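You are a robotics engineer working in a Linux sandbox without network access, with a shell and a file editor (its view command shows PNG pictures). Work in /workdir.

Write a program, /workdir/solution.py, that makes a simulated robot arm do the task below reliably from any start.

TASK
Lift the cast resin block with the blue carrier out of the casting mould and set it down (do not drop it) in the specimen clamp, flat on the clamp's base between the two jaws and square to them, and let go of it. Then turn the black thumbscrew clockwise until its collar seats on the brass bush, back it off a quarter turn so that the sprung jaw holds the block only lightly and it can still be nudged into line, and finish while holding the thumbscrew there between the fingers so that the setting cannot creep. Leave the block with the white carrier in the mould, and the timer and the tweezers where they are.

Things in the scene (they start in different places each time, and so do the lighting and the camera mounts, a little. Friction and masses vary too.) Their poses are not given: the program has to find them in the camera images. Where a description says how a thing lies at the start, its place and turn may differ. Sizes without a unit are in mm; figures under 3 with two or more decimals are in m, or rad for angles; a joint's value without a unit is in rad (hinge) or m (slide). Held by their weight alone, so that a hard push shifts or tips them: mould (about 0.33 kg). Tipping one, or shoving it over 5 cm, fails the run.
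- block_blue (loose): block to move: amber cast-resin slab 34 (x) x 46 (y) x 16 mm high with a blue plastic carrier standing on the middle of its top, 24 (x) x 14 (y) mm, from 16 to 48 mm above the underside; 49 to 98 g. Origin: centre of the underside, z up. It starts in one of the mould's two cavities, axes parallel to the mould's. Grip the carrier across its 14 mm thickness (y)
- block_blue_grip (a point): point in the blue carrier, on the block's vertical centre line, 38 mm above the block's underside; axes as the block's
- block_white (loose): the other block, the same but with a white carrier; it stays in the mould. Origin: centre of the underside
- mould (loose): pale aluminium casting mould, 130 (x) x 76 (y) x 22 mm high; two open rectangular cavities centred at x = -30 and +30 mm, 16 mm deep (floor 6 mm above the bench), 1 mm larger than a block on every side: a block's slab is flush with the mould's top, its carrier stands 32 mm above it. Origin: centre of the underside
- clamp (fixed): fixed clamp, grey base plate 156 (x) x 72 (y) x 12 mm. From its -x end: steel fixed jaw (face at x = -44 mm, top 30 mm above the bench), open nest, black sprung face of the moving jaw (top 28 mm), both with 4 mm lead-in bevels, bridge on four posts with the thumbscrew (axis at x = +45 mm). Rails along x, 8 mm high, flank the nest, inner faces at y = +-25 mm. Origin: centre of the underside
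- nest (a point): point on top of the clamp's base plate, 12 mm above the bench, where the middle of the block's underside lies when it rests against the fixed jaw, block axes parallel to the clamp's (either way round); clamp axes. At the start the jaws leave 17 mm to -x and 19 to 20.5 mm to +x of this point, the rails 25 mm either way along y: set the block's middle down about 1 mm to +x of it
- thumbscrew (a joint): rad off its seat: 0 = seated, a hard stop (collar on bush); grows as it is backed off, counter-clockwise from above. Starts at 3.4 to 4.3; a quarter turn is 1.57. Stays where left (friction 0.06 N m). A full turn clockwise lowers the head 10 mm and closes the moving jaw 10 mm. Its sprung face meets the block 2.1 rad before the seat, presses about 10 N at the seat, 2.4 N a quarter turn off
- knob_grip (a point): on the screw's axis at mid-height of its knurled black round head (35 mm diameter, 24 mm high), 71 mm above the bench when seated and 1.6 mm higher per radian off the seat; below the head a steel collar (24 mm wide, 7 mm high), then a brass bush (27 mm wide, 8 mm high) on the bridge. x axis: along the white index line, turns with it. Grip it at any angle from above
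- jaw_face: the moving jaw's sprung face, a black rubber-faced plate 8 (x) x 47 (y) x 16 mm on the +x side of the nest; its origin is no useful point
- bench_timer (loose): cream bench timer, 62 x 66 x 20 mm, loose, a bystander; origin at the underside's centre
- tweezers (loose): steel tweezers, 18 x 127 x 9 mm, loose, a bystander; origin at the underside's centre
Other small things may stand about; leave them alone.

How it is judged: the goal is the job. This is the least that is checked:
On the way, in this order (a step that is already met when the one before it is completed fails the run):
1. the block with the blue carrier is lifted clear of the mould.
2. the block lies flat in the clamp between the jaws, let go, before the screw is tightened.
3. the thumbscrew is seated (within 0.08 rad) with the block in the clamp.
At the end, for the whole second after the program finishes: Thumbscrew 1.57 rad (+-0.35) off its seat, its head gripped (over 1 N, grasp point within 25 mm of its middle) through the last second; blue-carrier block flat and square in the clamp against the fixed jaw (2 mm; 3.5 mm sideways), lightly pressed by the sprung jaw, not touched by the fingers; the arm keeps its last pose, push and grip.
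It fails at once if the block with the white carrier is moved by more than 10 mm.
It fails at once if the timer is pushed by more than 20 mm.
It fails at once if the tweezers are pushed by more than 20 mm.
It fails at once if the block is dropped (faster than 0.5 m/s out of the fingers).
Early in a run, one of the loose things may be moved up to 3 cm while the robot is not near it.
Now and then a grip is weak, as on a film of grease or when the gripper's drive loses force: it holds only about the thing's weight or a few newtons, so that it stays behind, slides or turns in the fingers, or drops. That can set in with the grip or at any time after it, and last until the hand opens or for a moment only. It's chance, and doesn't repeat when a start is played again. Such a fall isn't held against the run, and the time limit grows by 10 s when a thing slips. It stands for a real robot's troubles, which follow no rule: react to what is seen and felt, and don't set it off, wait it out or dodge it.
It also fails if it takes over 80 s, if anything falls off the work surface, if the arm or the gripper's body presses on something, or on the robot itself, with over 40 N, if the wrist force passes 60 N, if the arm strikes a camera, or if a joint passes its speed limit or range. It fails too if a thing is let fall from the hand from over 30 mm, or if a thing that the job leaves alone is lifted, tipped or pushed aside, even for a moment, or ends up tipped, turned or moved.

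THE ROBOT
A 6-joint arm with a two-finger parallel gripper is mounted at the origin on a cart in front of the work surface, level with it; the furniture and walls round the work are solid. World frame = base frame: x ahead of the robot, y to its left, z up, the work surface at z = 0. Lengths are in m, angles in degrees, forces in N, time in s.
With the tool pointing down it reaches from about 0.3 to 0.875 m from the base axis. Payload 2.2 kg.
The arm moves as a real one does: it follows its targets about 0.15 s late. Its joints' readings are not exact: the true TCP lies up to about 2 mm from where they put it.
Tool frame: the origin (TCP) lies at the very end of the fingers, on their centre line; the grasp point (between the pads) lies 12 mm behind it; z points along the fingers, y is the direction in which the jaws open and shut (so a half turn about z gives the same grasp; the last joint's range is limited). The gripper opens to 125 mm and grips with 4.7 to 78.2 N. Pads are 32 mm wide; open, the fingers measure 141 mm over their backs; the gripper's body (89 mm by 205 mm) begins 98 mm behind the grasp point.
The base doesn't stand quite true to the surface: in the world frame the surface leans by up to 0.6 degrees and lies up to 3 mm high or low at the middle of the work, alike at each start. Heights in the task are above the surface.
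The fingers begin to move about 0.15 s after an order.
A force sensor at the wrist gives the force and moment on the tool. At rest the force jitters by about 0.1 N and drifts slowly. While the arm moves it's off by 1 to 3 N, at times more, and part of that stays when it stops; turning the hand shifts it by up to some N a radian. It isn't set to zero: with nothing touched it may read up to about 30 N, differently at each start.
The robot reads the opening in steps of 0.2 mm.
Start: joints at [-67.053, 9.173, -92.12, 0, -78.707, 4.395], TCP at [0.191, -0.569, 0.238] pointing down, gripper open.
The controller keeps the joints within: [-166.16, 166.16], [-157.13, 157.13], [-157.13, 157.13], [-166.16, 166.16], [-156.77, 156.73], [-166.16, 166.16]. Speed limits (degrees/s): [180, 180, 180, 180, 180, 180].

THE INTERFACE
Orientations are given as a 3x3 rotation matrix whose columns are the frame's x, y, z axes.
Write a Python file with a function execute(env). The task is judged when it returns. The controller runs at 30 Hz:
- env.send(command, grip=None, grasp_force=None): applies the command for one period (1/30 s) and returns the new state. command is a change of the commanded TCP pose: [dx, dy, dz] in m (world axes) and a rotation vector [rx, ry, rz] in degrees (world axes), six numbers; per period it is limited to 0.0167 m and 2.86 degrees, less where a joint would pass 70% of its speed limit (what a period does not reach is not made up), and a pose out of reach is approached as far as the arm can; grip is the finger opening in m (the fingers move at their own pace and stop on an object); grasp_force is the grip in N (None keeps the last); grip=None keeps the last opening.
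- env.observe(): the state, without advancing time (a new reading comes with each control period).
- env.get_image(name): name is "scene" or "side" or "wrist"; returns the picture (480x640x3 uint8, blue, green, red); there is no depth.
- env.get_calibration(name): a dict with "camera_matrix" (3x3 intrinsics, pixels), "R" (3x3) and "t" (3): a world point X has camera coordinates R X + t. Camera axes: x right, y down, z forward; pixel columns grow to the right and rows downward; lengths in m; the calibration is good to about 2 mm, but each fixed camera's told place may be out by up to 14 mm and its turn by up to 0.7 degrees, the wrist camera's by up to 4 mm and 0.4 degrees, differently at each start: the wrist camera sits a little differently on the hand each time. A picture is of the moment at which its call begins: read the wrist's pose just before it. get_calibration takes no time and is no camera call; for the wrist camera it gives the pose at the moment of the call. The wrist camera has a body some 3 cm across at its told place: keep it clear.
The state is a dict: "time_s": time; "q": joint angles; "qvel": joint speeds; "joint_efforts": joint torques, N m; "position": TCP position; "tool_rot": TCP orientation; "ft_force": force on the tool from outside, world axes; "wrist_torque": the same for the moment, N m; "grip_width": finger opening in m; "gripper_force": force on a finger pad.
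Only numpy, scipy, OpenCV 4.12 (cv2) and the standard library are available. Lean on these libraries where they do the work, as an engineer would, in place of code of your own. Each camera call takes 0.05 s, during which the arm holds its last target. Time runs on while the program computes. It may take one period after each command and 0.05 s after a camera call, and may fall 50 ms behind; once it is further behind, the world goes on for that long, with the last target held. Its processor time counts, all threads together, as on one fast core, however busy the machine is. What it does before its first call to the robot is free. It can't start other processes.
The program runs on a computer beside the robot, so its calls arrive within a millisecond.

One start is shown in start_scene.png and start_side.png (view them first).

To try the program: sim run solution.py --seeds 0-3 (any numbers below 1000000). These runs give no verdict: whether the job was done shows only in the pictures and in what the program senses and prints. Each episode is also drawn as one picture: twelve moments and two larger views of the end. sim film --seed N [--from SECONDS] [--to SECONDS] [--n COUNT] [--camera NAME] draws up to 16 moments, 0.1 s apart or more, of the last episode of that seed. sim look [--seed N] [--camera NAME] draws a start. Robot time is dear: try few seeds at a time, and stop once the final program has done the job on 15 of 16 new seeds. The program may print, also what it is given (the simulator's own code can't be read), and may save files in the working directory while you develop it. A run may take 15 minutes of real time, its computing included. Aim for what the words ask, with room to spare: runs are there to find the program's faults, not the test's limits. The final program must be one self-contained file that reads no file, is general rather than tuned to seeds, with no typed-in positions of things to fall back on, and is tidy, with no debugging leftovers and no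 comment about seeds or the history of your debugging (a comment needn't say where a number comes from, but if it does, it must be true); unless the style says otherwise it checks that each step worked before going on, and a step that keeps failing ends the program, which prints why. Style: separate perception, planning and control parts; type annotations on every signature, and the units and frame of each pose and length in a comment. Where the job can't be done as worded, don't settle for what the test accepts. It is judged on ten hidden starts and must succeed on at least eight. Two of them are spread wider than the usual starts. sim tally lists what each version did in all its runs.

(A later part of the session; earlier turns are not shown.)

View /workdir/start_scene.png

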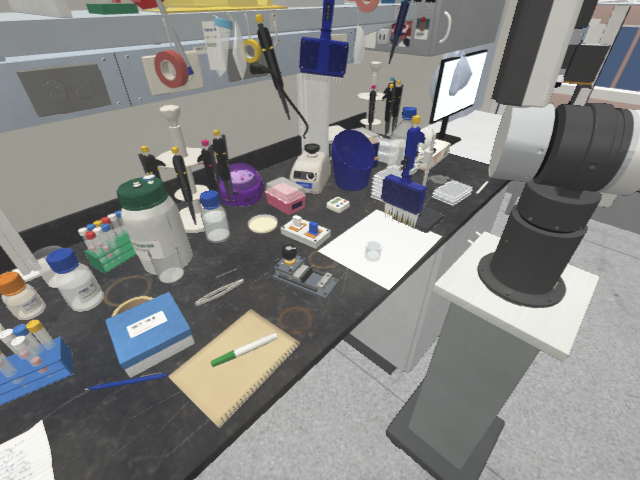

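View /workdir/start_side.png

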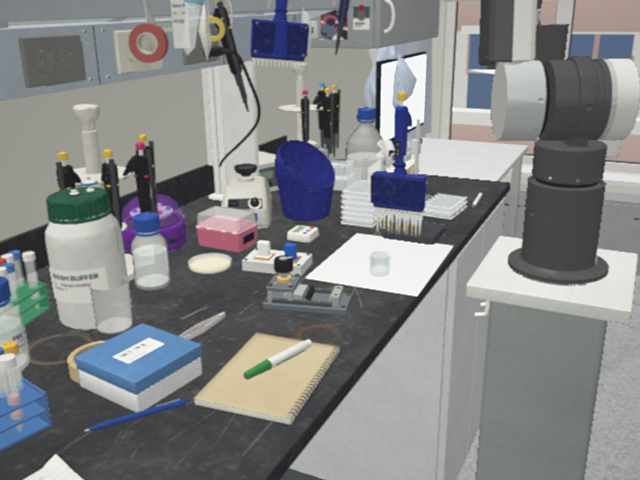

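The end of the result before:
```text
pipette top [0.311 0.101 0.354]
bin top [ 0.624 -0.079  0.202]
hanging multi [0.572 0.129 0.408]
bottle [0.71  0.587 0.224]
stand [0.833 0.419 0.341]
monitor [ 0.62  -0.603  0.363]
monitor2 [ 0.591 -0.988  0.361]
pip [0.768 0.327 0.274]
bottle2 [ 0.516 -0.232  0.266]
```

```bash
cd /workdir; cat > dev/p1.py <<'E'
import numpy as np, pickle
from scipy.spatial.transform import Rotation as Ro
def down(yaw):
    c,s=np.cos(np.radians(yaw)),np.sin(np.radians(yaw)); return np.array([[c,s,0],[s,-c,0],[0,0,-1.]])
def execute(env):
    np.set_printoptions(precision=4,suppress=True)
    s=env.observe(); P=[np.array(s['position']),np.array(s['tool_rot'])]
    log=[];shots=[]
    def step(p,R,**k):
        s=env.send(np.r_[p-P[0],Ro.from_matrix(R@P[1].T).as_rotvec(degrees=True)],**k);P[:]=p,R;log.append((s,p,R));return s
    def move(p,yaw,hold=15):
        p=np.array(p);p0,R0=P;rv=Ro.from_matrix(down(yaw)@R0.T).as_rotvec()
        n=int(max(12,np.linalg.norm(p-p0)/.35*1.57*30,np.degrees(np.linalg.norm(rv))/75*1.57*30))
        for i in range(1,n+1):
            u=.5-.5*np.cos(np.pi*i/n);step(p0+u*(p-p0),Ro.from_rotvec(u*rv).as_matrix()@R0)
        for i in range(hold): step(*P)
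    def shot():
        s=env.observe();c=env.get_calibration('wrist');shots.append((s,c,env.get_image('wrist')))
        print(round(s['time_s'],2),s['position']-P[0],s['q'],s['ft_force'],s['wrist_torque'])
    move([.2,-.42,.42],-62,0);move([.42,-.05,.42],0,0);move([.38,.3,.42],30);shot()
    move([.42,.39,.30],10);shot()
    move([.39,.345,.12],-10);shot()
    move([.39,.345,.075],-10);shot()
    move([.39,.345,.13],-10,0)
    move([.46,.45,.13],10);shot()
    move([.45,.45,.10],10);shot()
    move([.48,.45,.13],100);shot()
    move([.48,.45,.13],190);shot()
    move([.48,.45,.13],50,0)
    move([.48,.45,.13],-80);shot()
    for w in (.06,.014):
        for i in range(45): step(*P,grip=w)
        shot()
    pickle.dump((shots,log),open('data/p1.pkl','wb'))
E
sim run dev/p1.py --seeds 1; python3 -c "
import pickle,cv2,numpy as np
sh,_=pickle.load(open('data/p1.pkl','rb'));im=[s[2] for s in sh]
cv2.imwrite('pics/m.png',np.vstack([np.hstack(im[i:i+2]) for i in (0,2,4)]))
cv2.imwrite('pics/m2.png',np.vstack([np.hstack(im[i:i+2]) for i in (6,8)]))"
```

View /workdir/pics/m.png

View /workdir/pics/m2.png

```text
seed 1: ran (26.42 s)
  peaks (forces smoothed over 0.04 s; joint_speed as a share of its limit): {'wrist_N': 2.89, 'joint_speed': 0.42}
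  printed:
    5.0 [-0.0006 -0.0011  0.0003] [ 43.8089  -8.3418 -90.5071  -0.1447 -97.8215  13.8162] [ 1.1686  0.0932 -3.0249] [0.0093 0.0314 0.005 ]
    6.22 [-0.0003 -0.0006  0.0008] [ 47.5712   4.0299 -91.0955  -0.1632 -84.8752  37.563 ] [ 2.2239 -0.8309 -3.0564] [ 0.0187  0.0308 -0.0156]
    7.6 [-0.0004  0.      0.0009] [  46.6695    3.4553 -111.386    -0.1143  -65.1675   56.6759] [ 2.8031 -2.3697 -3.0919] [ 0.0349  0.0314 -0.0055]
    8.55 [-0.0006 -0.0004  0.0004] [  46.6572    6.6636 -113.3457   -0.1187  -60.0592   56.6888] [ 2.6751 -2.3471 -3.1097] [ 0.0207  0.0114 -0.0098]
    10.03 [-0.0011 -0.0012 -0.0001] [ 48.531   19.3033 -91.9982  -0.1117 -68.7854  38.5952] [ 2.4136 -0.9823 -3.2492] [0.046  0.0199 0.0082]
    10.98 [-0.0006 -0.0003  0.0004] [ 49.2382  20.0696 -94.3947  -0.1296 -65.5687  39.265 ] [ 2.5245 -0.9981 -2.9941] [ 0.01    0.0286 -0.0121]
    13.4 [-0.0008 -0.0006  0.0001] [ 47.2131  21.0987 -89.6839  -0.0698 -69.0899 -52.7997] [-4.0693  0.8837 -3.0148] [-0.015   0.0378  0.0621]
    15.82 [-0.0008 -0.0006  0.0002] [  47.0969   21.1796  -89.541     0.1346  -69.2278 -142.9771] [-5.7645 -5.5479 -3.3957] [-0.0202 -0.0064  0.1081]
    21.97 [-0.0008 -0.0006  0.0001] [ 47.1513  21.3414 -89.3547   0.046  -69.4386 127.0974] [ 0.4342 -7.224  -3.2255] [ 0.0079 -0.0045  0.0251]
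    23.52 [-0.0007 -0.0006  0.0003] [ 47.1406  21.3429 -89.3346   0.0539 -69.4556 127.0983] [ 0.6827 -7.3184 -3.1405] [ 0.0214 -0.0064  0.0242]
    25.07 [-0.0007 -0.0005  0.0003] [ 47.1425  21.341  -89.3317   0.0548 -69.4545 127.0977] [ 0.6044 -7.3396 -3.1347] [ 0.0291 -0.0157  0.0224]
seed 1 drawn, picture: /workdir/pics/film_2_1.png
1 run
```

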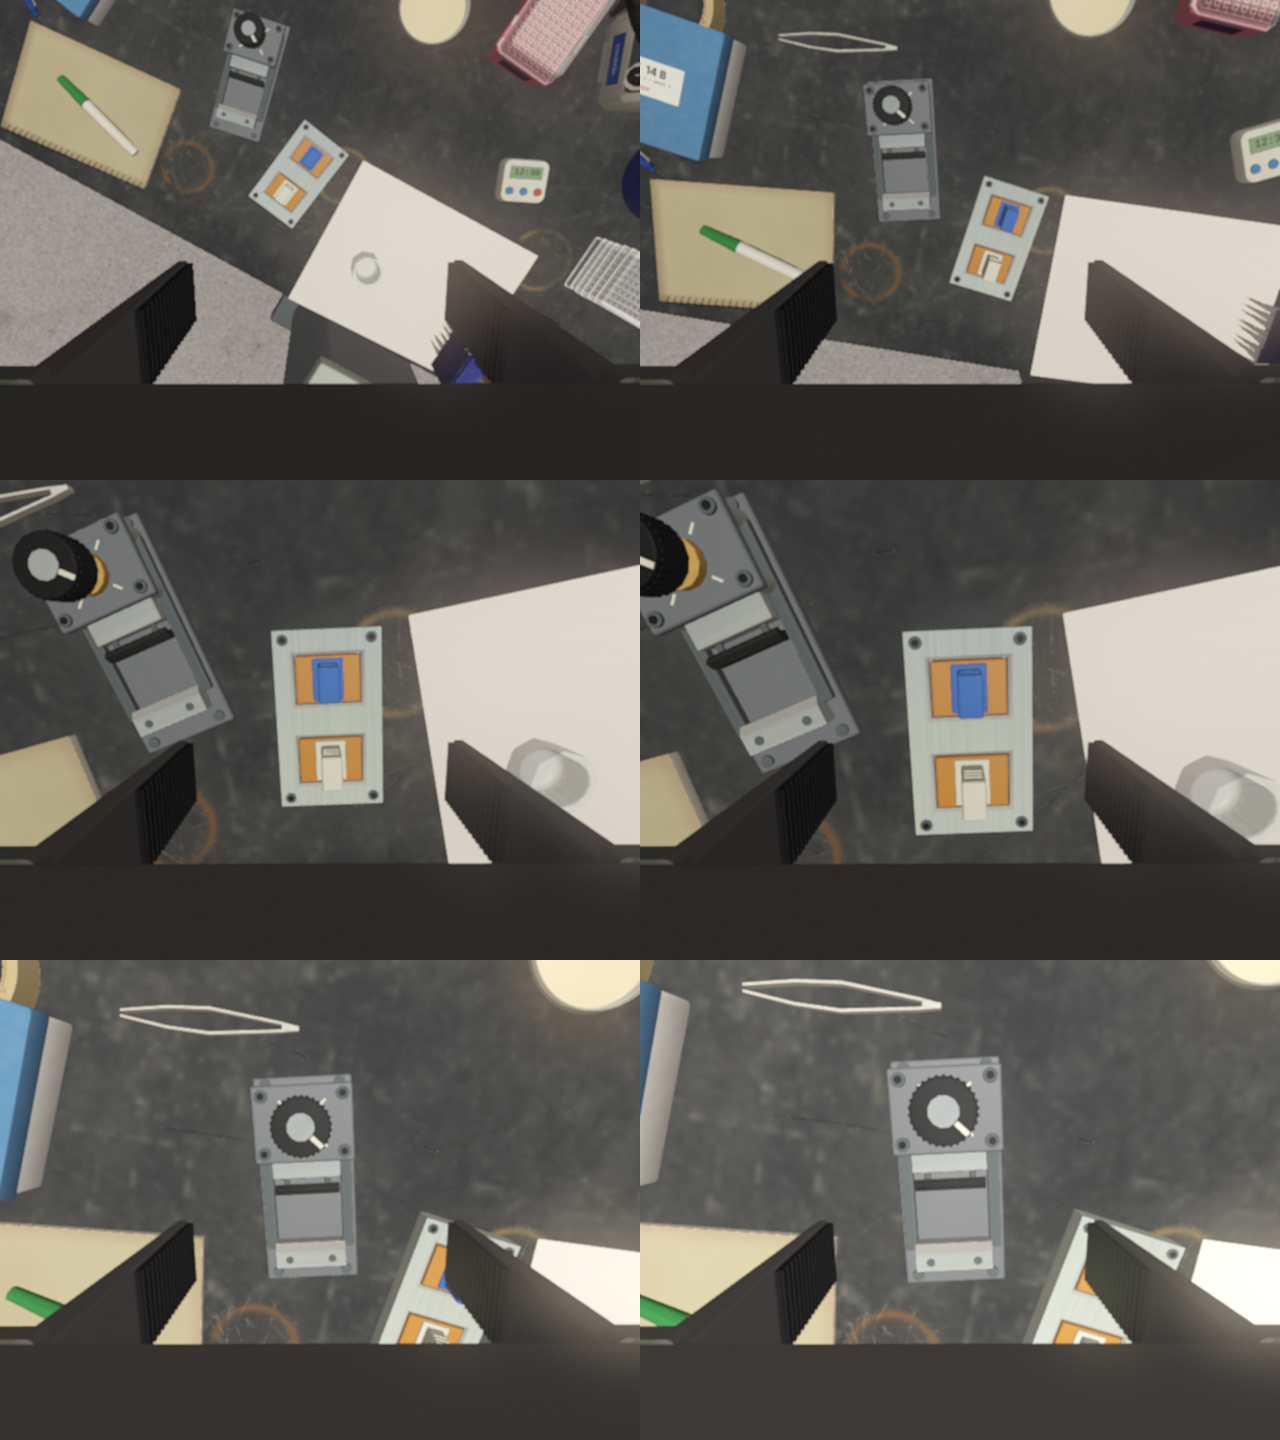

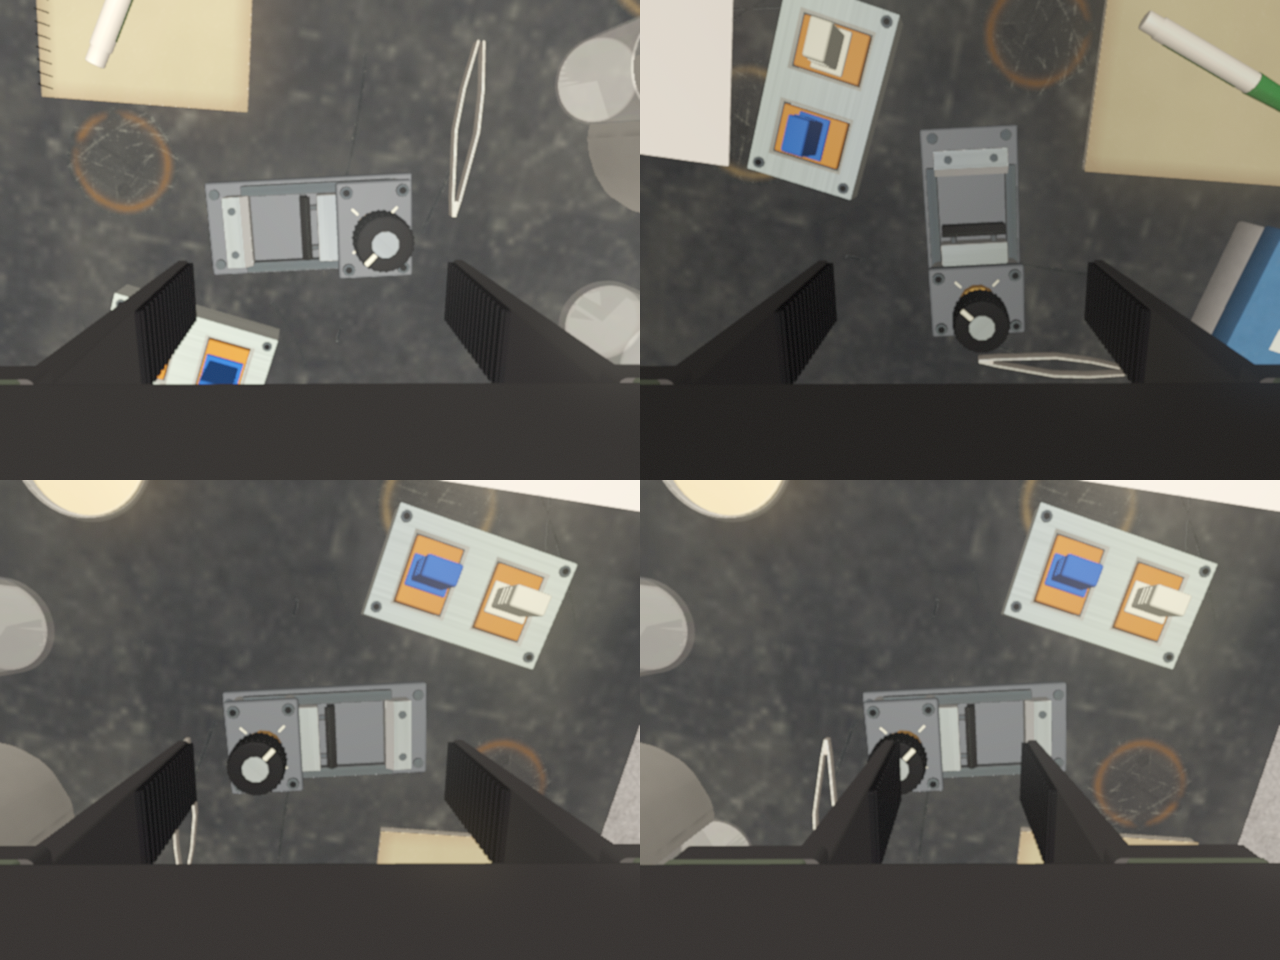

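```bash
cd /workdir; python3 -c "
import pickle,cv2,numpy as np
sh,_=pickle.load(open('data/p1.pkl','rb'));im=[s[2] for s in sh]
z=lambda i,x,y:cv2.resize(im[i][y:y+240,x:x+240],None,fx=3,fy=3,interpolation=cv2.INTER_CUBIC)
cv2.imwrite('pics/m.png',np.vstack([np.hstack([z(5,190,90),z(3,210,130)]),np.hstack([z(2,0,30),z(10,200,170)])]))"
```

View /workdir/pics/m.png

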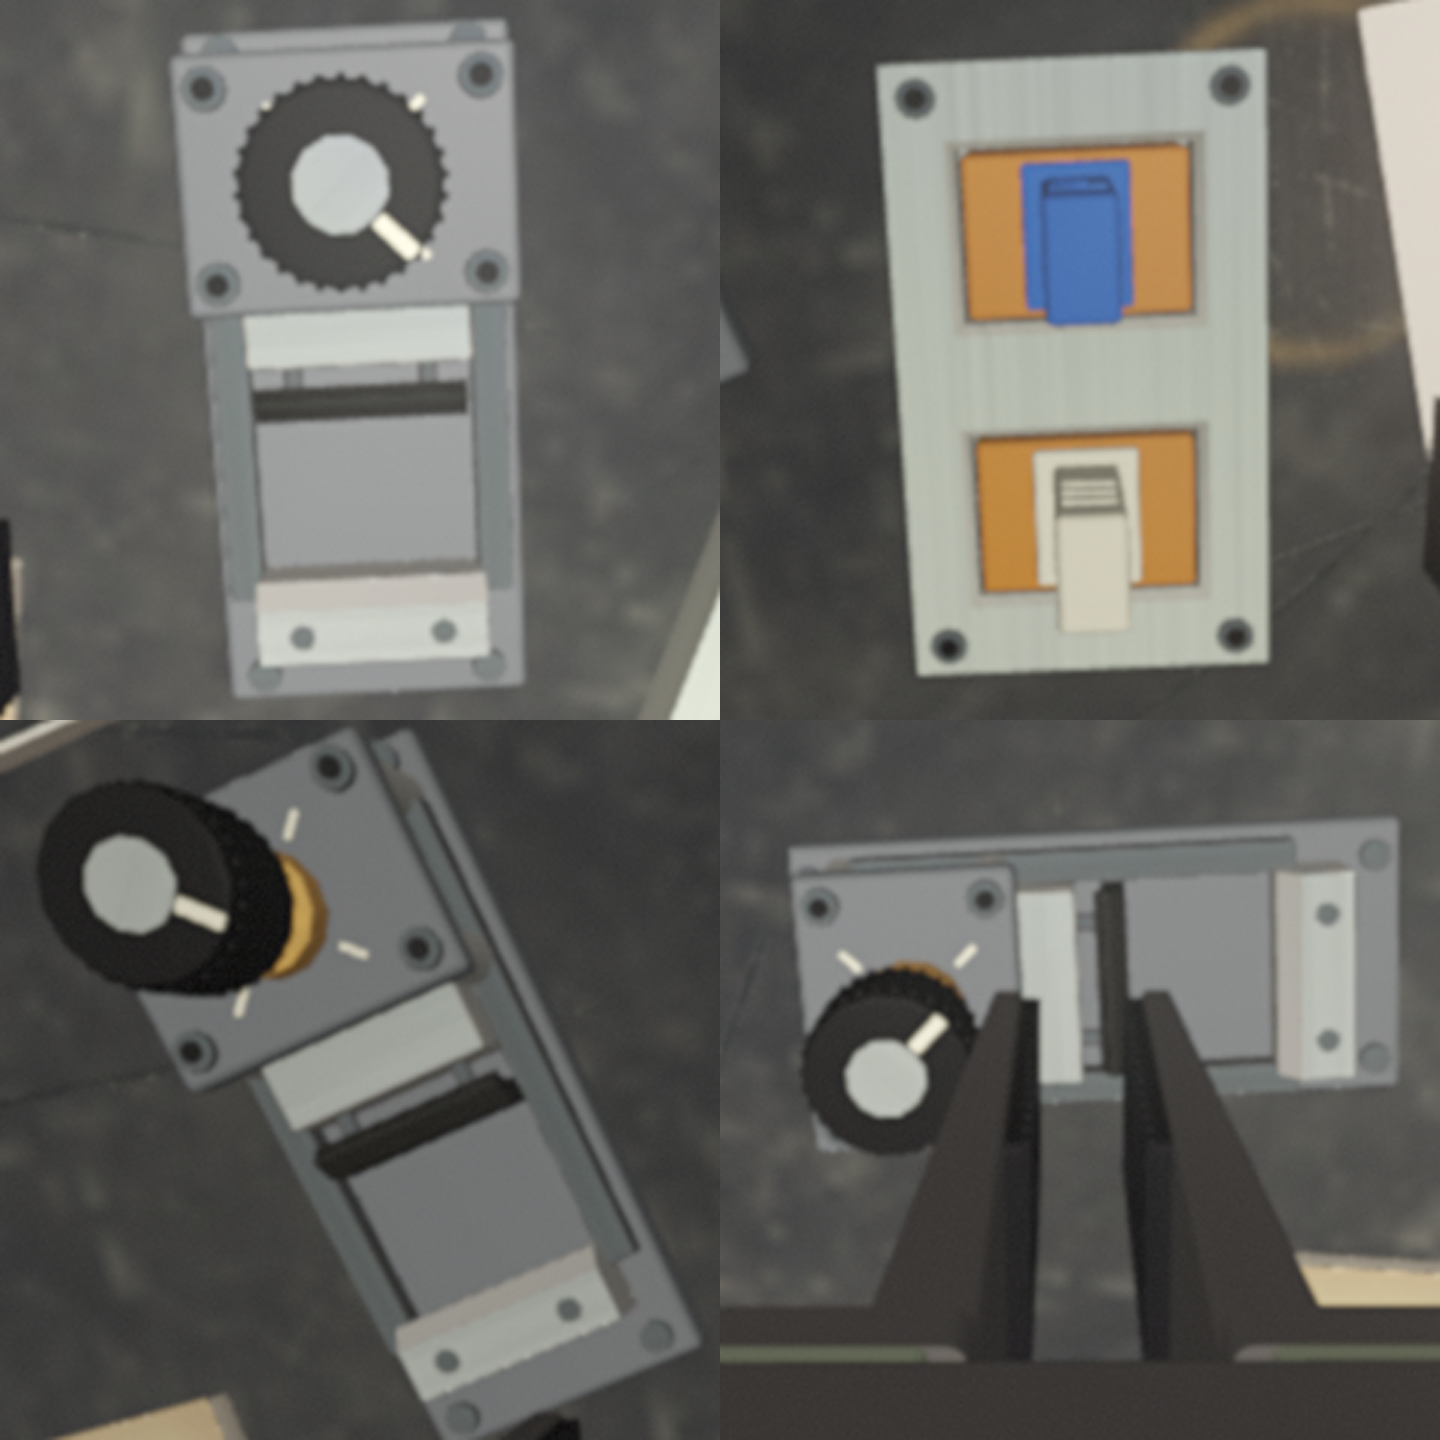

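```bash
cd /workdir; cat > dev/ba.py <<'E'
import pickle,cv2,numpy as np
from scipy.optimize import least_squares
from scipy.spatial.transform import Rotation as Ro
np.set_printoptions(precision=2,suppress=True,linewidth=150)
sh,log=pickle.load(open('data/p1.pkl','rb'))
def blob(i,p,sg=1,s=1.6):
    g=cv2.cvtColor(sh[i][2],cv2.COLOR_BGR2GRAY).astype('f4')
    d=sg*(cv2.GaussianBlur(g,(0,0),s*1.6)-cv2.GaussianBlur(g,(0,0),s))
    x,y=p;w=d[y-3:y+4,x-3:x+4];j,k=np.unravel_index(w.argmax(),w.shape);x+=k-3;y+=j-3
    f=lambda a,b,c:.5*(a-c)/(a-2*b+c)
    return np.array([x+f(*d[y,x-1:x+2]),y+f(*d[y-1:y+2,x])])
# clamp ids: 0 (+,+) 1 (+,-) 2 (-,+) 3 (-,-) 4 jaw+ 5 jaw- ; mould 6 (+,+) 7 (+,-) 8 (-,+) 9 (-,-)
O={1:{0:(229,88),1:(286,86),2:(232,126),3:(286,124),4:(251,204),5:(280,203),6:(349,185),7:(401,200),8:(318,279),9:(367,294)},
2:{1:(110,46),2:(64,141),3:(139,106),4:(149,243),5:(189,226),6:(281,160),7:(371,156),8:(291,317),9:(373,315)},
3:{1:(67,25),2:(14,140),3:(104,98),4:(119,261),5:(166,240),6:(274,163),7:(379,158),8:(286,345),9:(381,342)},
4:{0:(260,137),1:(342,132),2:(264,195),3:(344,191),4:(288,299),5:(332,298),6:(433,268)},
5:{0:(257,119),1:(350,114),2:(262,185),3:(352,180),4:(291,302),5:(338,300),7:(532,293)},
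6:{0:(402,190),2:(346,192),3:(349,270),4:(231,212),5:(235,255),7:(267,346)},
7:{0:(301,329),1:(376,326),2:(299,279),3:(376,275),4:(307,160),5:(354,158),6:(203,188),7:(119,162),8:(246,21)},
8:{1:(232,232),3:(288,230),2:(293,304),5:(402,234),4:(403,277),6:(376,127),7:(406,36),8:(528,177),9:(565,91)}}
obs=[(i,k,blob(i,p)) for i in O for k,p in O[i].items()]
def cam(i,x):
    s,c,_=sh[i];T=s['tool_rot'];C=-c['R'].T@c['t']+T@x[:3]*1e-3
    return c['camera_matrix'],Ro.from_rotvec(x[3:6],degrees=True).as_matrix()@c['R'],C
def pose(x,j):
    tilt=Ro.from_rotvec([x[6],x[7],0],degrees=True).as_matrix();q=x[8+4*j:12+4*j]
    return tilt@Ro.from_euler('z',q[3],degrees=True).as_matrix(),q[:3]*1e-3
def pts(x):
    a,b,zb,xj,c,zj,ma,mb=x[16:]
    A=np.array([[45+a,b,zb],[45+a,-b,zb],[45-a,b,zb],[45-a,-b,zb],[xj,c,zj],[xj,-c,zj]])*1e-3
    B=np.array([[ma,mb,22],[ma,-mb,22],[-ma,mb,22],[-ma,-mb,22]])*1e-3
    return np.vstack([M@pose(x,j)[0].T+pose(x,j)[1] for j,M in enumerate((A,B))])
def proj(i,x,P):
    K,R,C=cam(i,x);p=(P-C)@R.T@K.T;return p[...,:2]/p[...,2:]
def res(x):
    P=pts(x);return np.r_[np.concatenate([proj(i,x,P[k])-p for i,k,p in obs]),x[:3]/20,x[3:6]/2,(x[21]-30.5)*10]
x0=np.r_[np.zeros(8),480,460,0,12,390,345,0,-9,22,30,45,-57,17,30.5,57,30]
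r=least_squares(res,x0);x=r.x
print('he',x[:6],'tilt',x[6:8],'\nclamp',x[8:12],'mould',x[12:16],'\ngeom',x[16:],'rms',r.fun.std())
e=r.fun[:2*len(obs)].reshape(-1,2)
for i in O: m=[o[0]==i for o in obs];print(i,e[m].mean(0),e[m].std(0))
for s,c,_ in sh: print(s['tool_rot'].T@(-c['R'].T@c['t']-s['position'])*1e3,Ro.from_matrix(c['R']@s['tool_rot']).as_rotvec(degrees=True))
def rect(i,j,z):
    R,t=pose(x,j);X,Y=np.meshgrid(np.arange(-85,85,.25),np.arange(45,-45,-.25));P=np.stack([X,Y,X*0+z],-1)*1e-3@R.T+t
    p=proj(i,x,P).astype('f4');o=cv2.remap(sh[i][2],p[...,0],p[...,1],cv2.INTER_CUBIC);return o
def box(o,x0,x1,y):
    cv2.rectangle(o,(int((x0+85)*4),int((45-y)*4)),(int((x1+85)*4),int((45+y)*4)),(0,0,255));return o
if __name__=='__main__':
  cv2.imwrite('pics/m.png',np.vstack([np.hstack([box(box(rect(i,0,12),-78,78,36),-44,-10,25) for i in ii]) for ii in((5,7),(6,8))]+[np.hstack([box(box(rect(3,1,22),-65,65,38),13,47,23),box(rect(3,1,54),18,42,7)]),np.hstack([box(rect(i,0,89),27.5,62.5,17.5) for i in (5,8)])]))
E
python3 dev/ba.py
```

View /workdir/pics/m.png

```text
he [ 6.31 10.3  14.5   1.07  1.14  0.4 ] tilt [21.07  4.96] 
clamp [469.07 472.76  -8.18  15.33] mould [388.11 342.66 -24.33  -9.68] 
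geom [ 19.35  20.62  42.46 -56.95  11.65  30.5   60.03  35.28] rms 13.843533937731689
1 [ 2.82 -3.63] [4.55 1.13]
2 [ 0.56 -0.41] [4.52 3.5 ]
3 [-0.62  1.05] [4.92 5.1 ]
4 [-0.66 -1.88] [9.55 2.45]
5 [-3.72 -1.78] [12.1   3.98]
6 [-2.94  9.21] [ 7.03 18.18]
7 [ 1.92 -1.95] [47.31  2.97]
8 [-0.07  0.84] [2.76 5.48]
[  70.64   -6.21 -205.82] [  9.86   9.81 -89.6 ]
[  70.64   -6.24 -205.81] [  9.86   9.81 -89.6 ]
[  70.64   -6.23 -205.84] [  9.86   9.81 -89.6 ]
[  70.63   -6.22 -205.81] [  9.86   9.81 -89.6 ]
[  70.64   -6.24 -205.82] [  9.86   9.81 -89.6 ]
[  70.65   -6.22 -205.84] [  9.86   9.81 -89.6 ]
[  70.64   -6.24 -205.82] [  9.86   9.81 -89.6 ]
[  70.64   -6.23 -205.81] [  9.86   9.81 -89.6 ]
[  70.64   -6.24 -205.83] [  9.86   9.81 -89.6 ]
[  70.63   -6.24 -205.84] [  9.86   9.81 -89.6 ]
[  70.66   -6.24 -205.82] [  9.86   9.81 -89.6 ]
```

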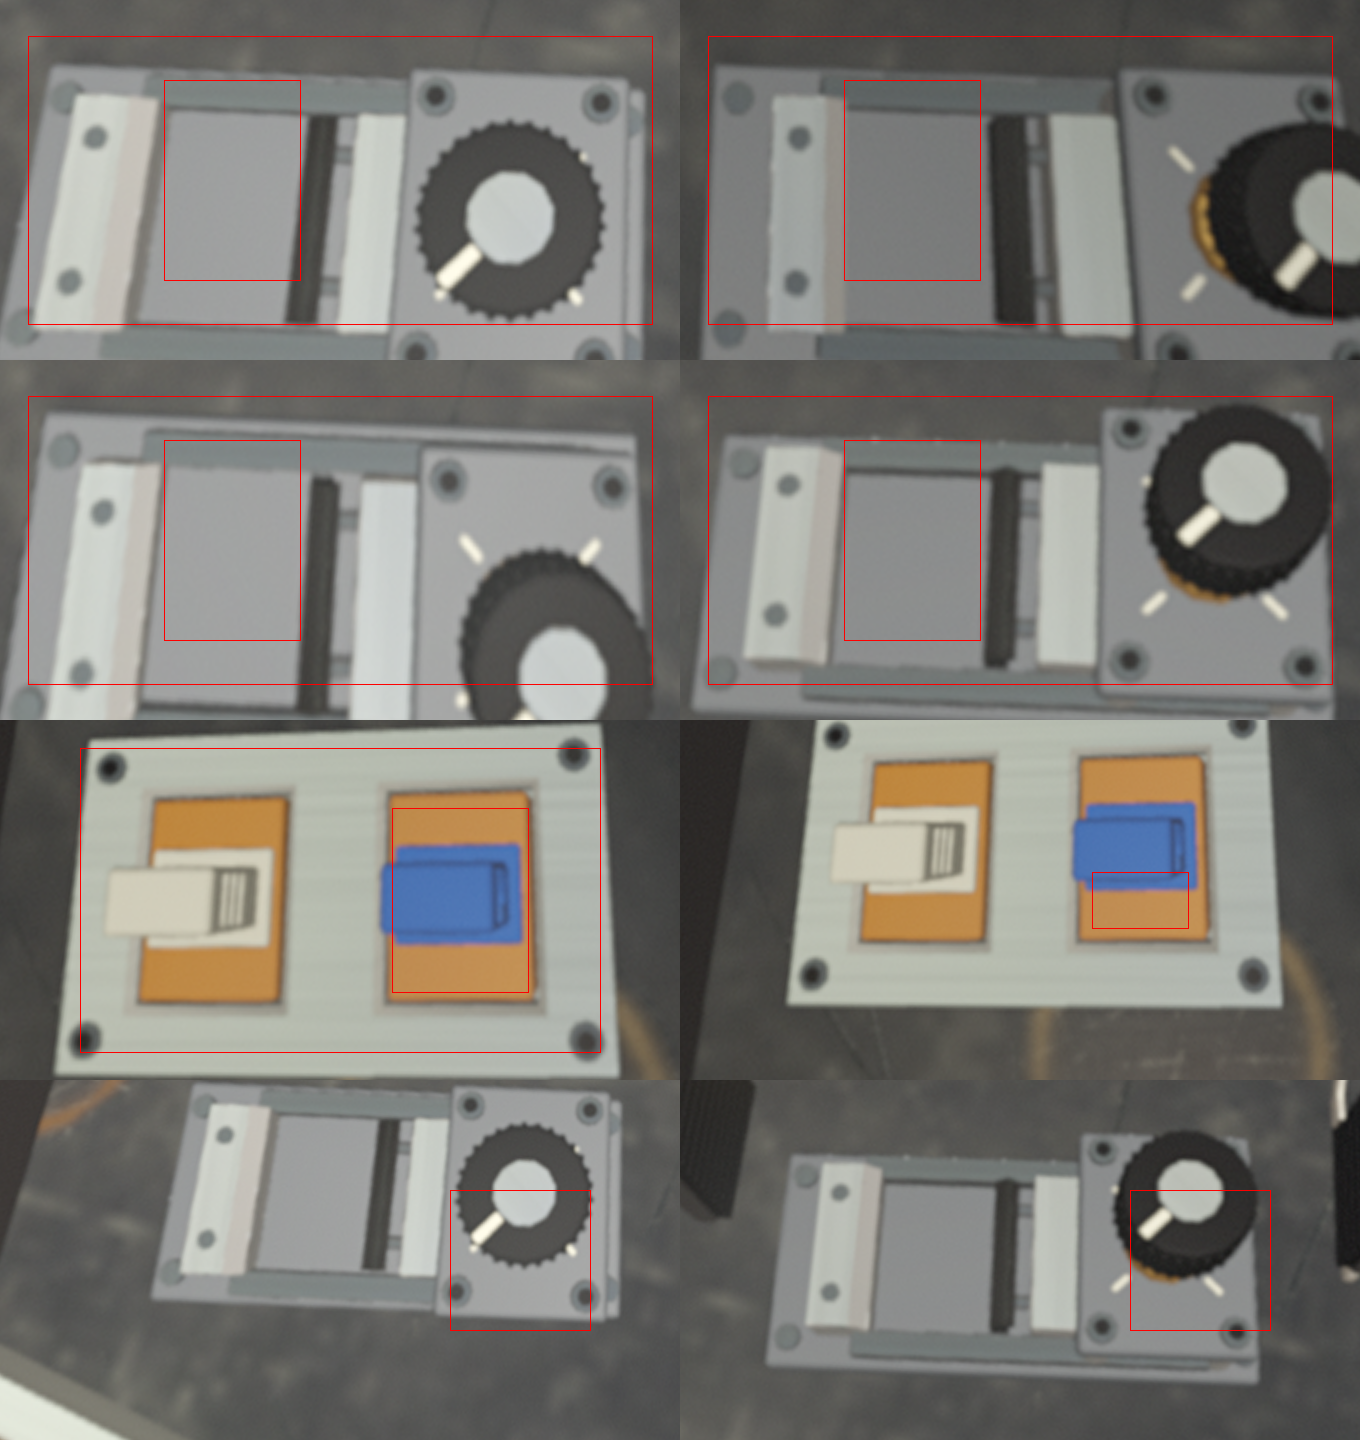

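```bash
cd /workdir; sed -i 's/7:{0:(301,329),1:(376,326),2:(299,279),3:(376,275),4:(307,160),5:(354,158)/7:{1:(301,329),0:(376,326),3:(299,279),2:(376,275),5:(307,160),4:(354,158)/; s/7:(267,346)/6:(267,346)/' dev/ba.py; python3 dev/ba.py | head -12
```

View /workdir/pics/m.png

```text
he [1.25 4.16 0.71 0.06 0.03 0.04] tilt [-0.22 -0.37] 
clamp [471.42 459.29  -0.39  12.91] mould [391.96 336.67   2.4   -7.48] 
geom [ 18.98  26.95  48.15 -55.97  16.03  30.5   58.63  31.15] rms 0.31020690848889826
1 [-0.1  -0.01] [0.3 0.3]
2 [-0.02 -0.13] [0.39 0.16]
3 [-0.03  0.04] [0.66 0.54]
4 [0.02 0.01] [0.07 0.1 ]
5 [ 0.17 -0.  ] [0.23 0.14]
6 [-0.08 -0.01] [0.11 0.16]
7 [-0.    0.02] [0.19 0.32]
8 [0.04 0.03] [0.17 0.2 ]
[  70.64   -6.21 -205.82] [  9.86   9.81 -89.6 ]
```

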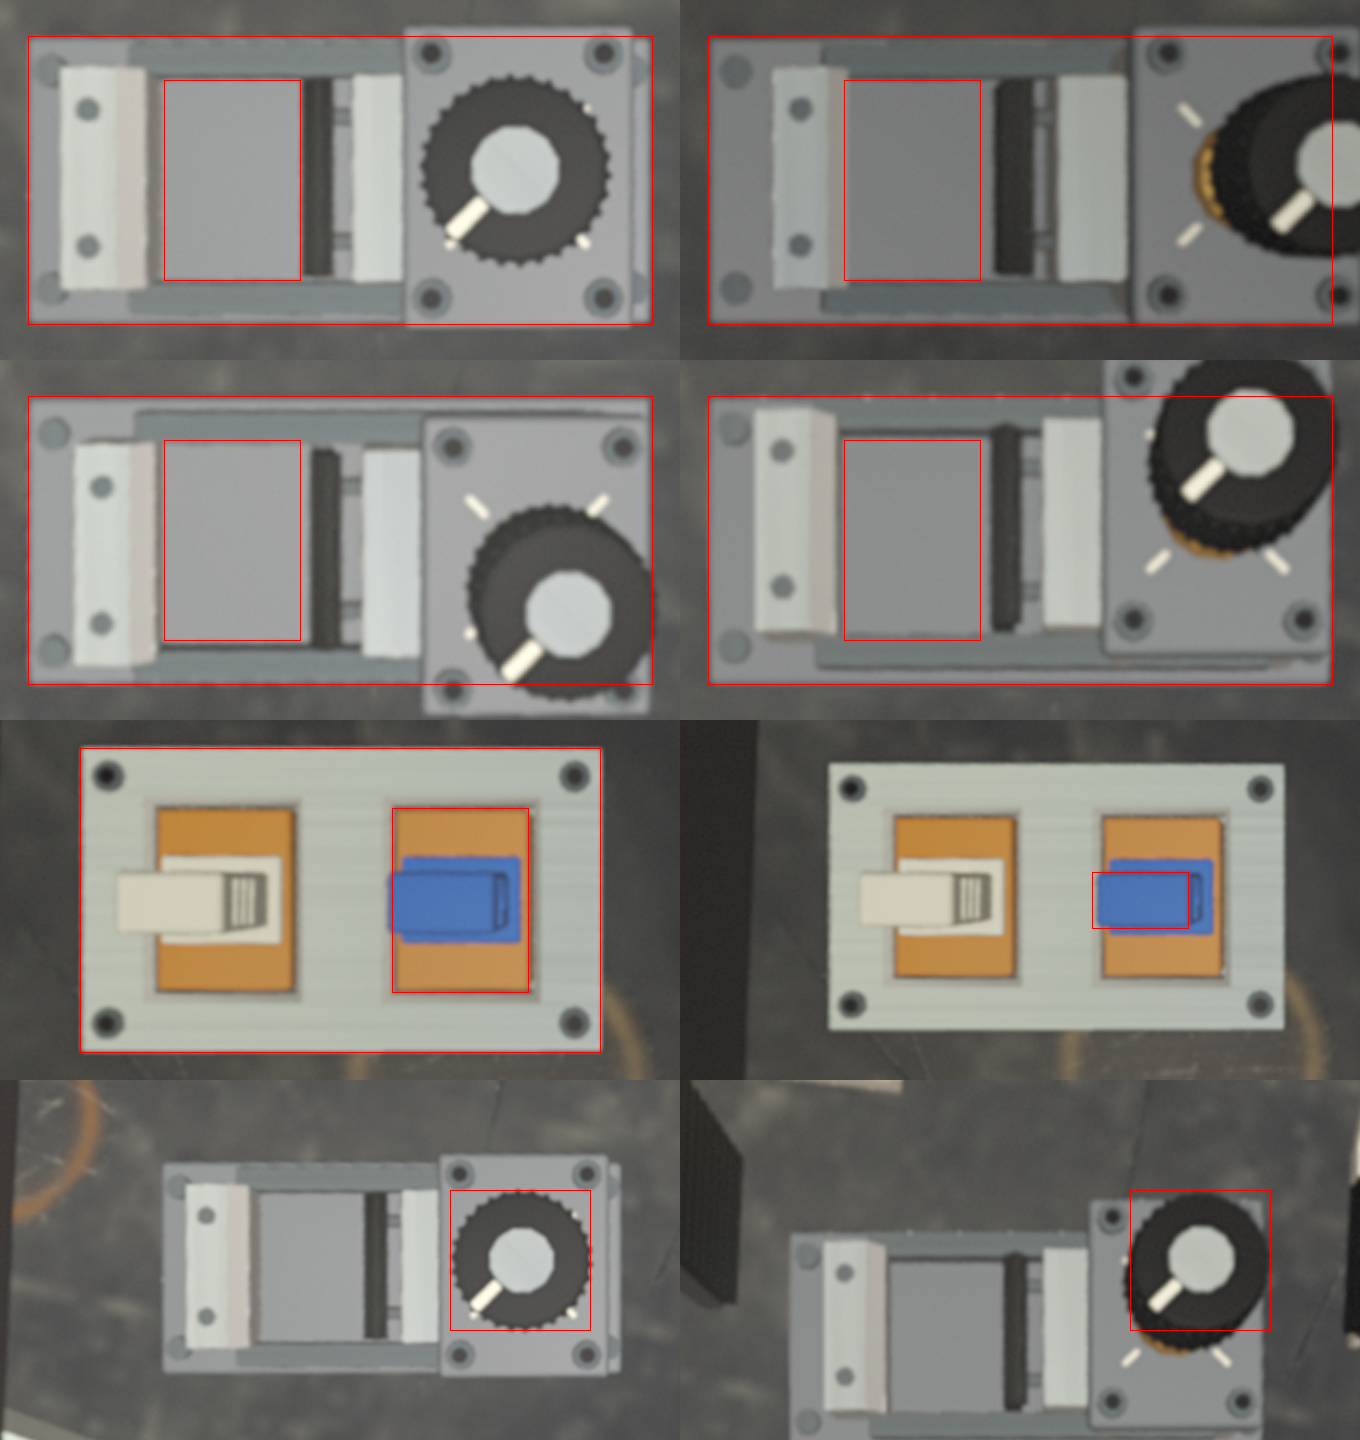

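```bash
cd /workdir; sed -e 's/=x\[16:\]/=x[16:24]/' -e 's|K,R,C=cam(i,x);p=(P-C)@R.T@K.T;return p\[...,:2\]/p\[...,2:\]|K,R,C=cam(i,x);p=(P-C)@R.T;p=p[...,:2]/p[...,2:];return p*(1+x[24]*(p**2).sum(-1,keepdims=True))*K[0,0]*(1+x[25])+K[:2,2]|' -e 's/57,30\]$/57,30,0,0]/' -e "s/'rms'/x[24:]*100,'rms'/" dev/ba.py > dev/ba2.py
cat >> dev/ba2.py <<'E'
out=[]
for i,xs in((5,(160,420)),(9,(220,360)),(10,(270,310))):
  s=sh[i][0];w=s['grip_width']/2
  for x0 in xs:
    o=cv2.resize(sh[i][2][245:305,x0:x0+60],None,fx=10,fy=10,interpolation=cv2.INTER_CUBIC);o=cv2.convertScaleAbs(o,alpha=2)
    for tx in(0,.008,.016):
      for sg in(1,-1):
        p=proj(i,x,s['position']+s['tool_rot']@[tx,sg*w,0]);cv2.circle(o,(int((p[0]-x0+.5)*10),int((p[1]-245+.5)*10)),3,(0,0,255),-1)
    out.append(o)
cv2.imwrite('pics/m2.png',np.vstack([np.hstack(out[k::2]) for k in(0,1)]))
for s,p,R in log[330:400:3]: print(round(s['time_s'],2),(s['position']-p)*1e3,Ro.from_matrix(s['tool_rot']@R.T).as_rotvec(degrees=True),s['ft_force'],s['wrist_torque']*100)
print([round(s['grip_width']*1e3) for s,_,_ in log[-90::2]])
E
python3 dev/ba2.py | grep -v "70.6"
```

View /workdir/pics/m2.png

View /workdir/pics/m.png

```text
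he [ 1.1   4.06 -0.59  0.17  0.    0.06] tilt [-0.14 -0.35] 
clamp [471.49 459.41   4.45  12.93] mould [391.99 336.6    7.59  -7.46] 
geom [ 19.01  27.01  47.66 -56.11  16.06  30.5   58.67  31.16  -0.    -0.01] [-0.08 -1.32] rms 0.2648672914879559
1 [-0.05  0.02] [0.22 0.15]
2 [ 0.13 -0.11] [0.39 0.17]
3 [-0.08  0.09] [0.62 0.39]
4 [-0.04 -0.03] [0.07 0.14]
5 [ 0.11 -0.01] [0.2  0.13]
6 [-0.03 -0.08] [0.08 0.14]
7 [-0.03  0.01] [0.16 0.23]
8 [-0.01  0.03] [0.14 0.2 ]
11.33 [-2.53 -0.53 -1.57] [-0.12 -0.07 -3.4 ] [ 2.17 -0.02 -3.05] [ 2.03  4.07 -1.09]
11.43 [-3.82 -0.32 -2.7 ] [-0.12 -0.07 -4.9 ] [ 1.48 -1.16 -3.97] [ 2.17  4.14 -1.06]
11.53 [-4.47 -0.02 -3.08] [-0.11 -0.09 -6.32] [ 1.88 -1.21 -3.21] [ 2.21  4.58 -0.83]
11.63 [-4.93  0.07 -3.5 ] [-0.09 -0.1  -7.59] [ 0.68 -0.37 -3.18] [1.66 4.64 0.45]
11.73 [-5.33  0.05 -3.89] [-0.09 -0.1  -8.64] [ 1.5  -0.48 -3.11] [ 2.28  4.72 -0.35]
11.83 [-5.59  0.09 -4.16] [-0.07 -0.11 -9.45] [ 0.9   0.61 -1.91] [ 0.81  4.62 -1.08]
11.93 [-5.72  0.09 -4.32] [-0.06 -0.12 -9.99] [ 1.05  0.5  -2.27] [1.58 3.95 0.89]
12.03 [-5.79  0.06 -4.42] [ -0.05  -0.13 -10.23] [ 0.87  0.99 -3.05] [1.32 4.69 2.26]
12.13 [-5.7   0.02 -4.4 ] [ -0.03  -0.14 -10.19] [-0.48  1.69 -3.89] [-0.23  4.19  2.98]
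12.23 [-5.53  0.   -4.3 ] [-0.02 -0.15 -9.85] [-1.55  2.53 -2.81] [-0.26  4.44  3.21]
12.33 [-5.26 -0.04 -4.1 ] [-0.01 -0.16 -9.22] [-0.9   0.62 -3.41] [0.34 3.46 4.32]
12.43 [-4.86 -0.06 -3.77] [-0.   -0.17 -8.34] [-2.13  0.69 -2.96] [-0.53  4.07  4.16]
12.53 [-4.43 -0.14 -3.41] [-0.   -0.17 -7.21] [-3.19  1.04 -2.46] [-1.19  3.42  5.86]
12.63 [-3.9  -0.17 -2.97] [ 0.   -0.18 -5.87] [-3.3   1.23 -2.32] [-1.84  3.91  5.5 ]
12.73 [-3.35 -0.21 -2.46] [ 0.   -0.18 -4.36] [-3.83  0.46 -2.29] [-1.07  3.35  7.2 ]
12.83 [-2.76 -0.23 -1.91] [ 0.   -0.18 -2.73] [-3.56  1.08 -2.98] [-0.99  2.62  6.07]
12.93 [-2.18 -0.27 -1.36] [ 0.   -0.18 -1.08] [-3.36  1.25 -2.77] [-0.76  2.65  6.85]
13.03 [-1.76 -0.46 -0.84] [-0.02 -0.17 -0.25] [-4.13  0.88 -2.75] [-2.58  3.03  6.88]
13.13 [-1.35 -0.43 -0.37] [ 0.02 -0.15 -0.01] [-3.98  1.08 -2.74] [-0.81  4.23  5.84]
13.23 [-1.06 -0.49 -0.12] [ 0.04 -0.14  0.04] [-3.91  0.87 -3.05] [-1.82  2.72  6.44]
13.33 [-0.88 -0.56  0.01] [ 0.04 -0.14  0.04] [-4.01  1.04 -3.13] [-1.53  3.64  5.93]
13.48 [-0.78 -0.59  0.11] [ 0.05 -0.13 -0.04] [-4.09  0.78 -3.12] [-1.93  3.52  6.13]
13.58 [-0.75 -0.59  0.15] [ 0.06 -0.13 -0.94] [-4.47  0.8  -3.08] [-0.4   2.93  7.45]
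13.68 [-0.74 -0.59  0.17] [ 0.06 -0.12 -2.38] [-3.73  0.59 -3.43] [-0.59  3.2   5.4 ]
[125, 125, 124, 112, 95, 77, 64, 61, 60, 60, 60, 60, 60, 60, 60, 60, 60, 60, 60, 60, 60, 60, 60, 60, 60, 54, 39, 22, 16, 15, 14, 14, 14, 14, 14, 14, 14, 14, 14, 14, 14, 14, 14, 14, 14]
```

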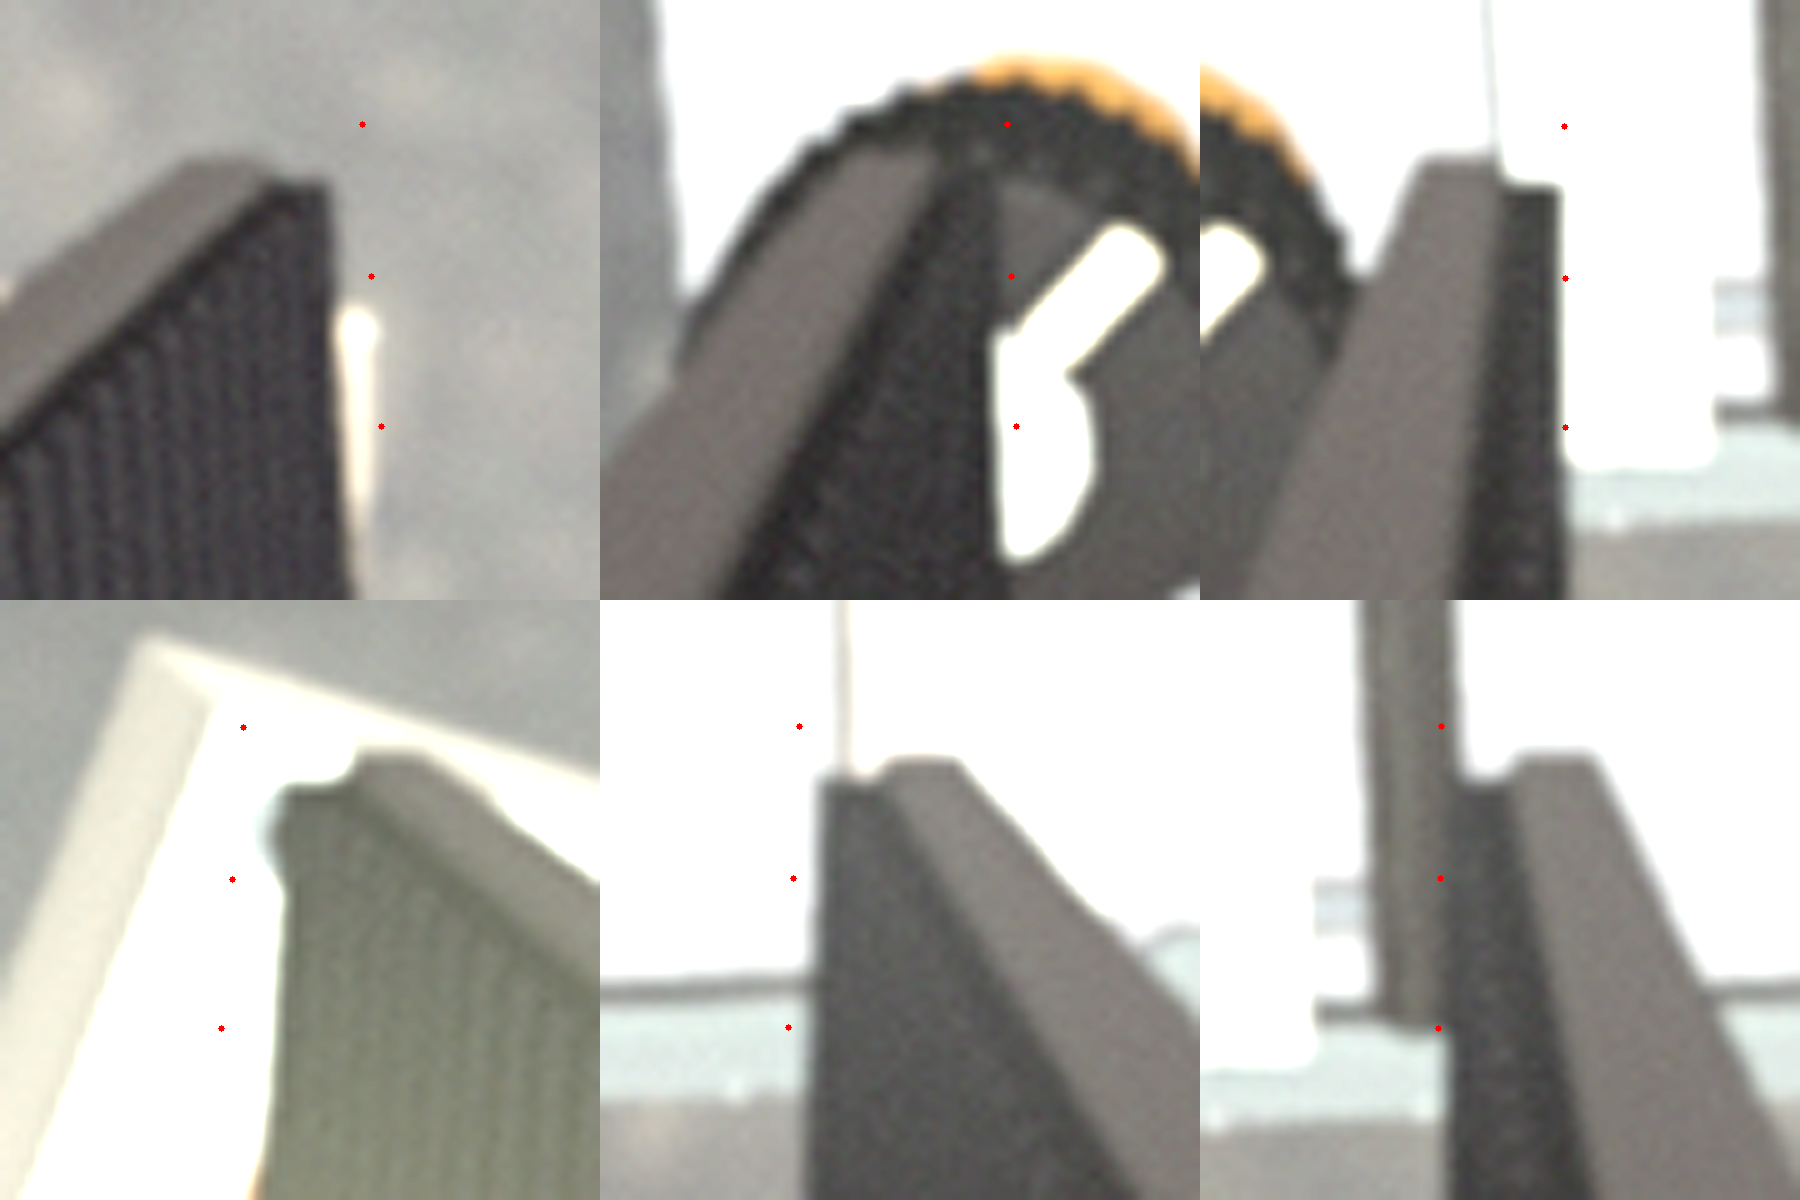

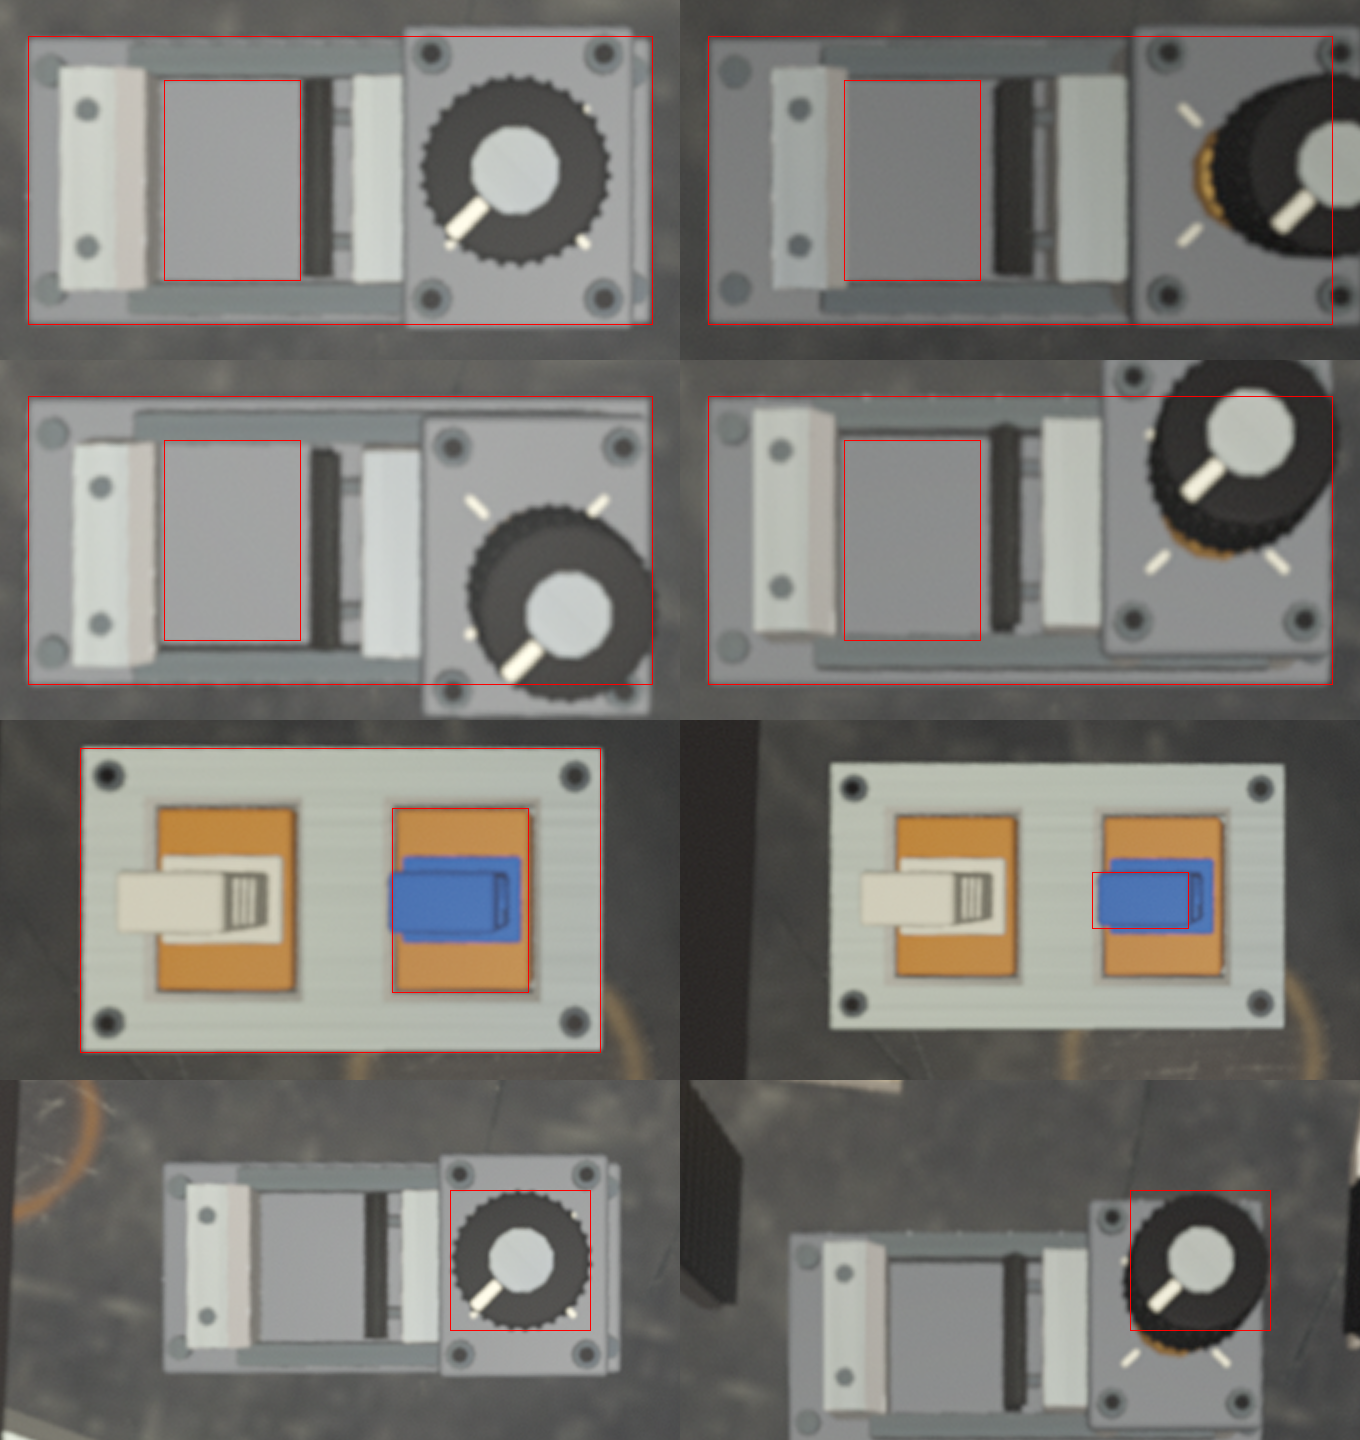

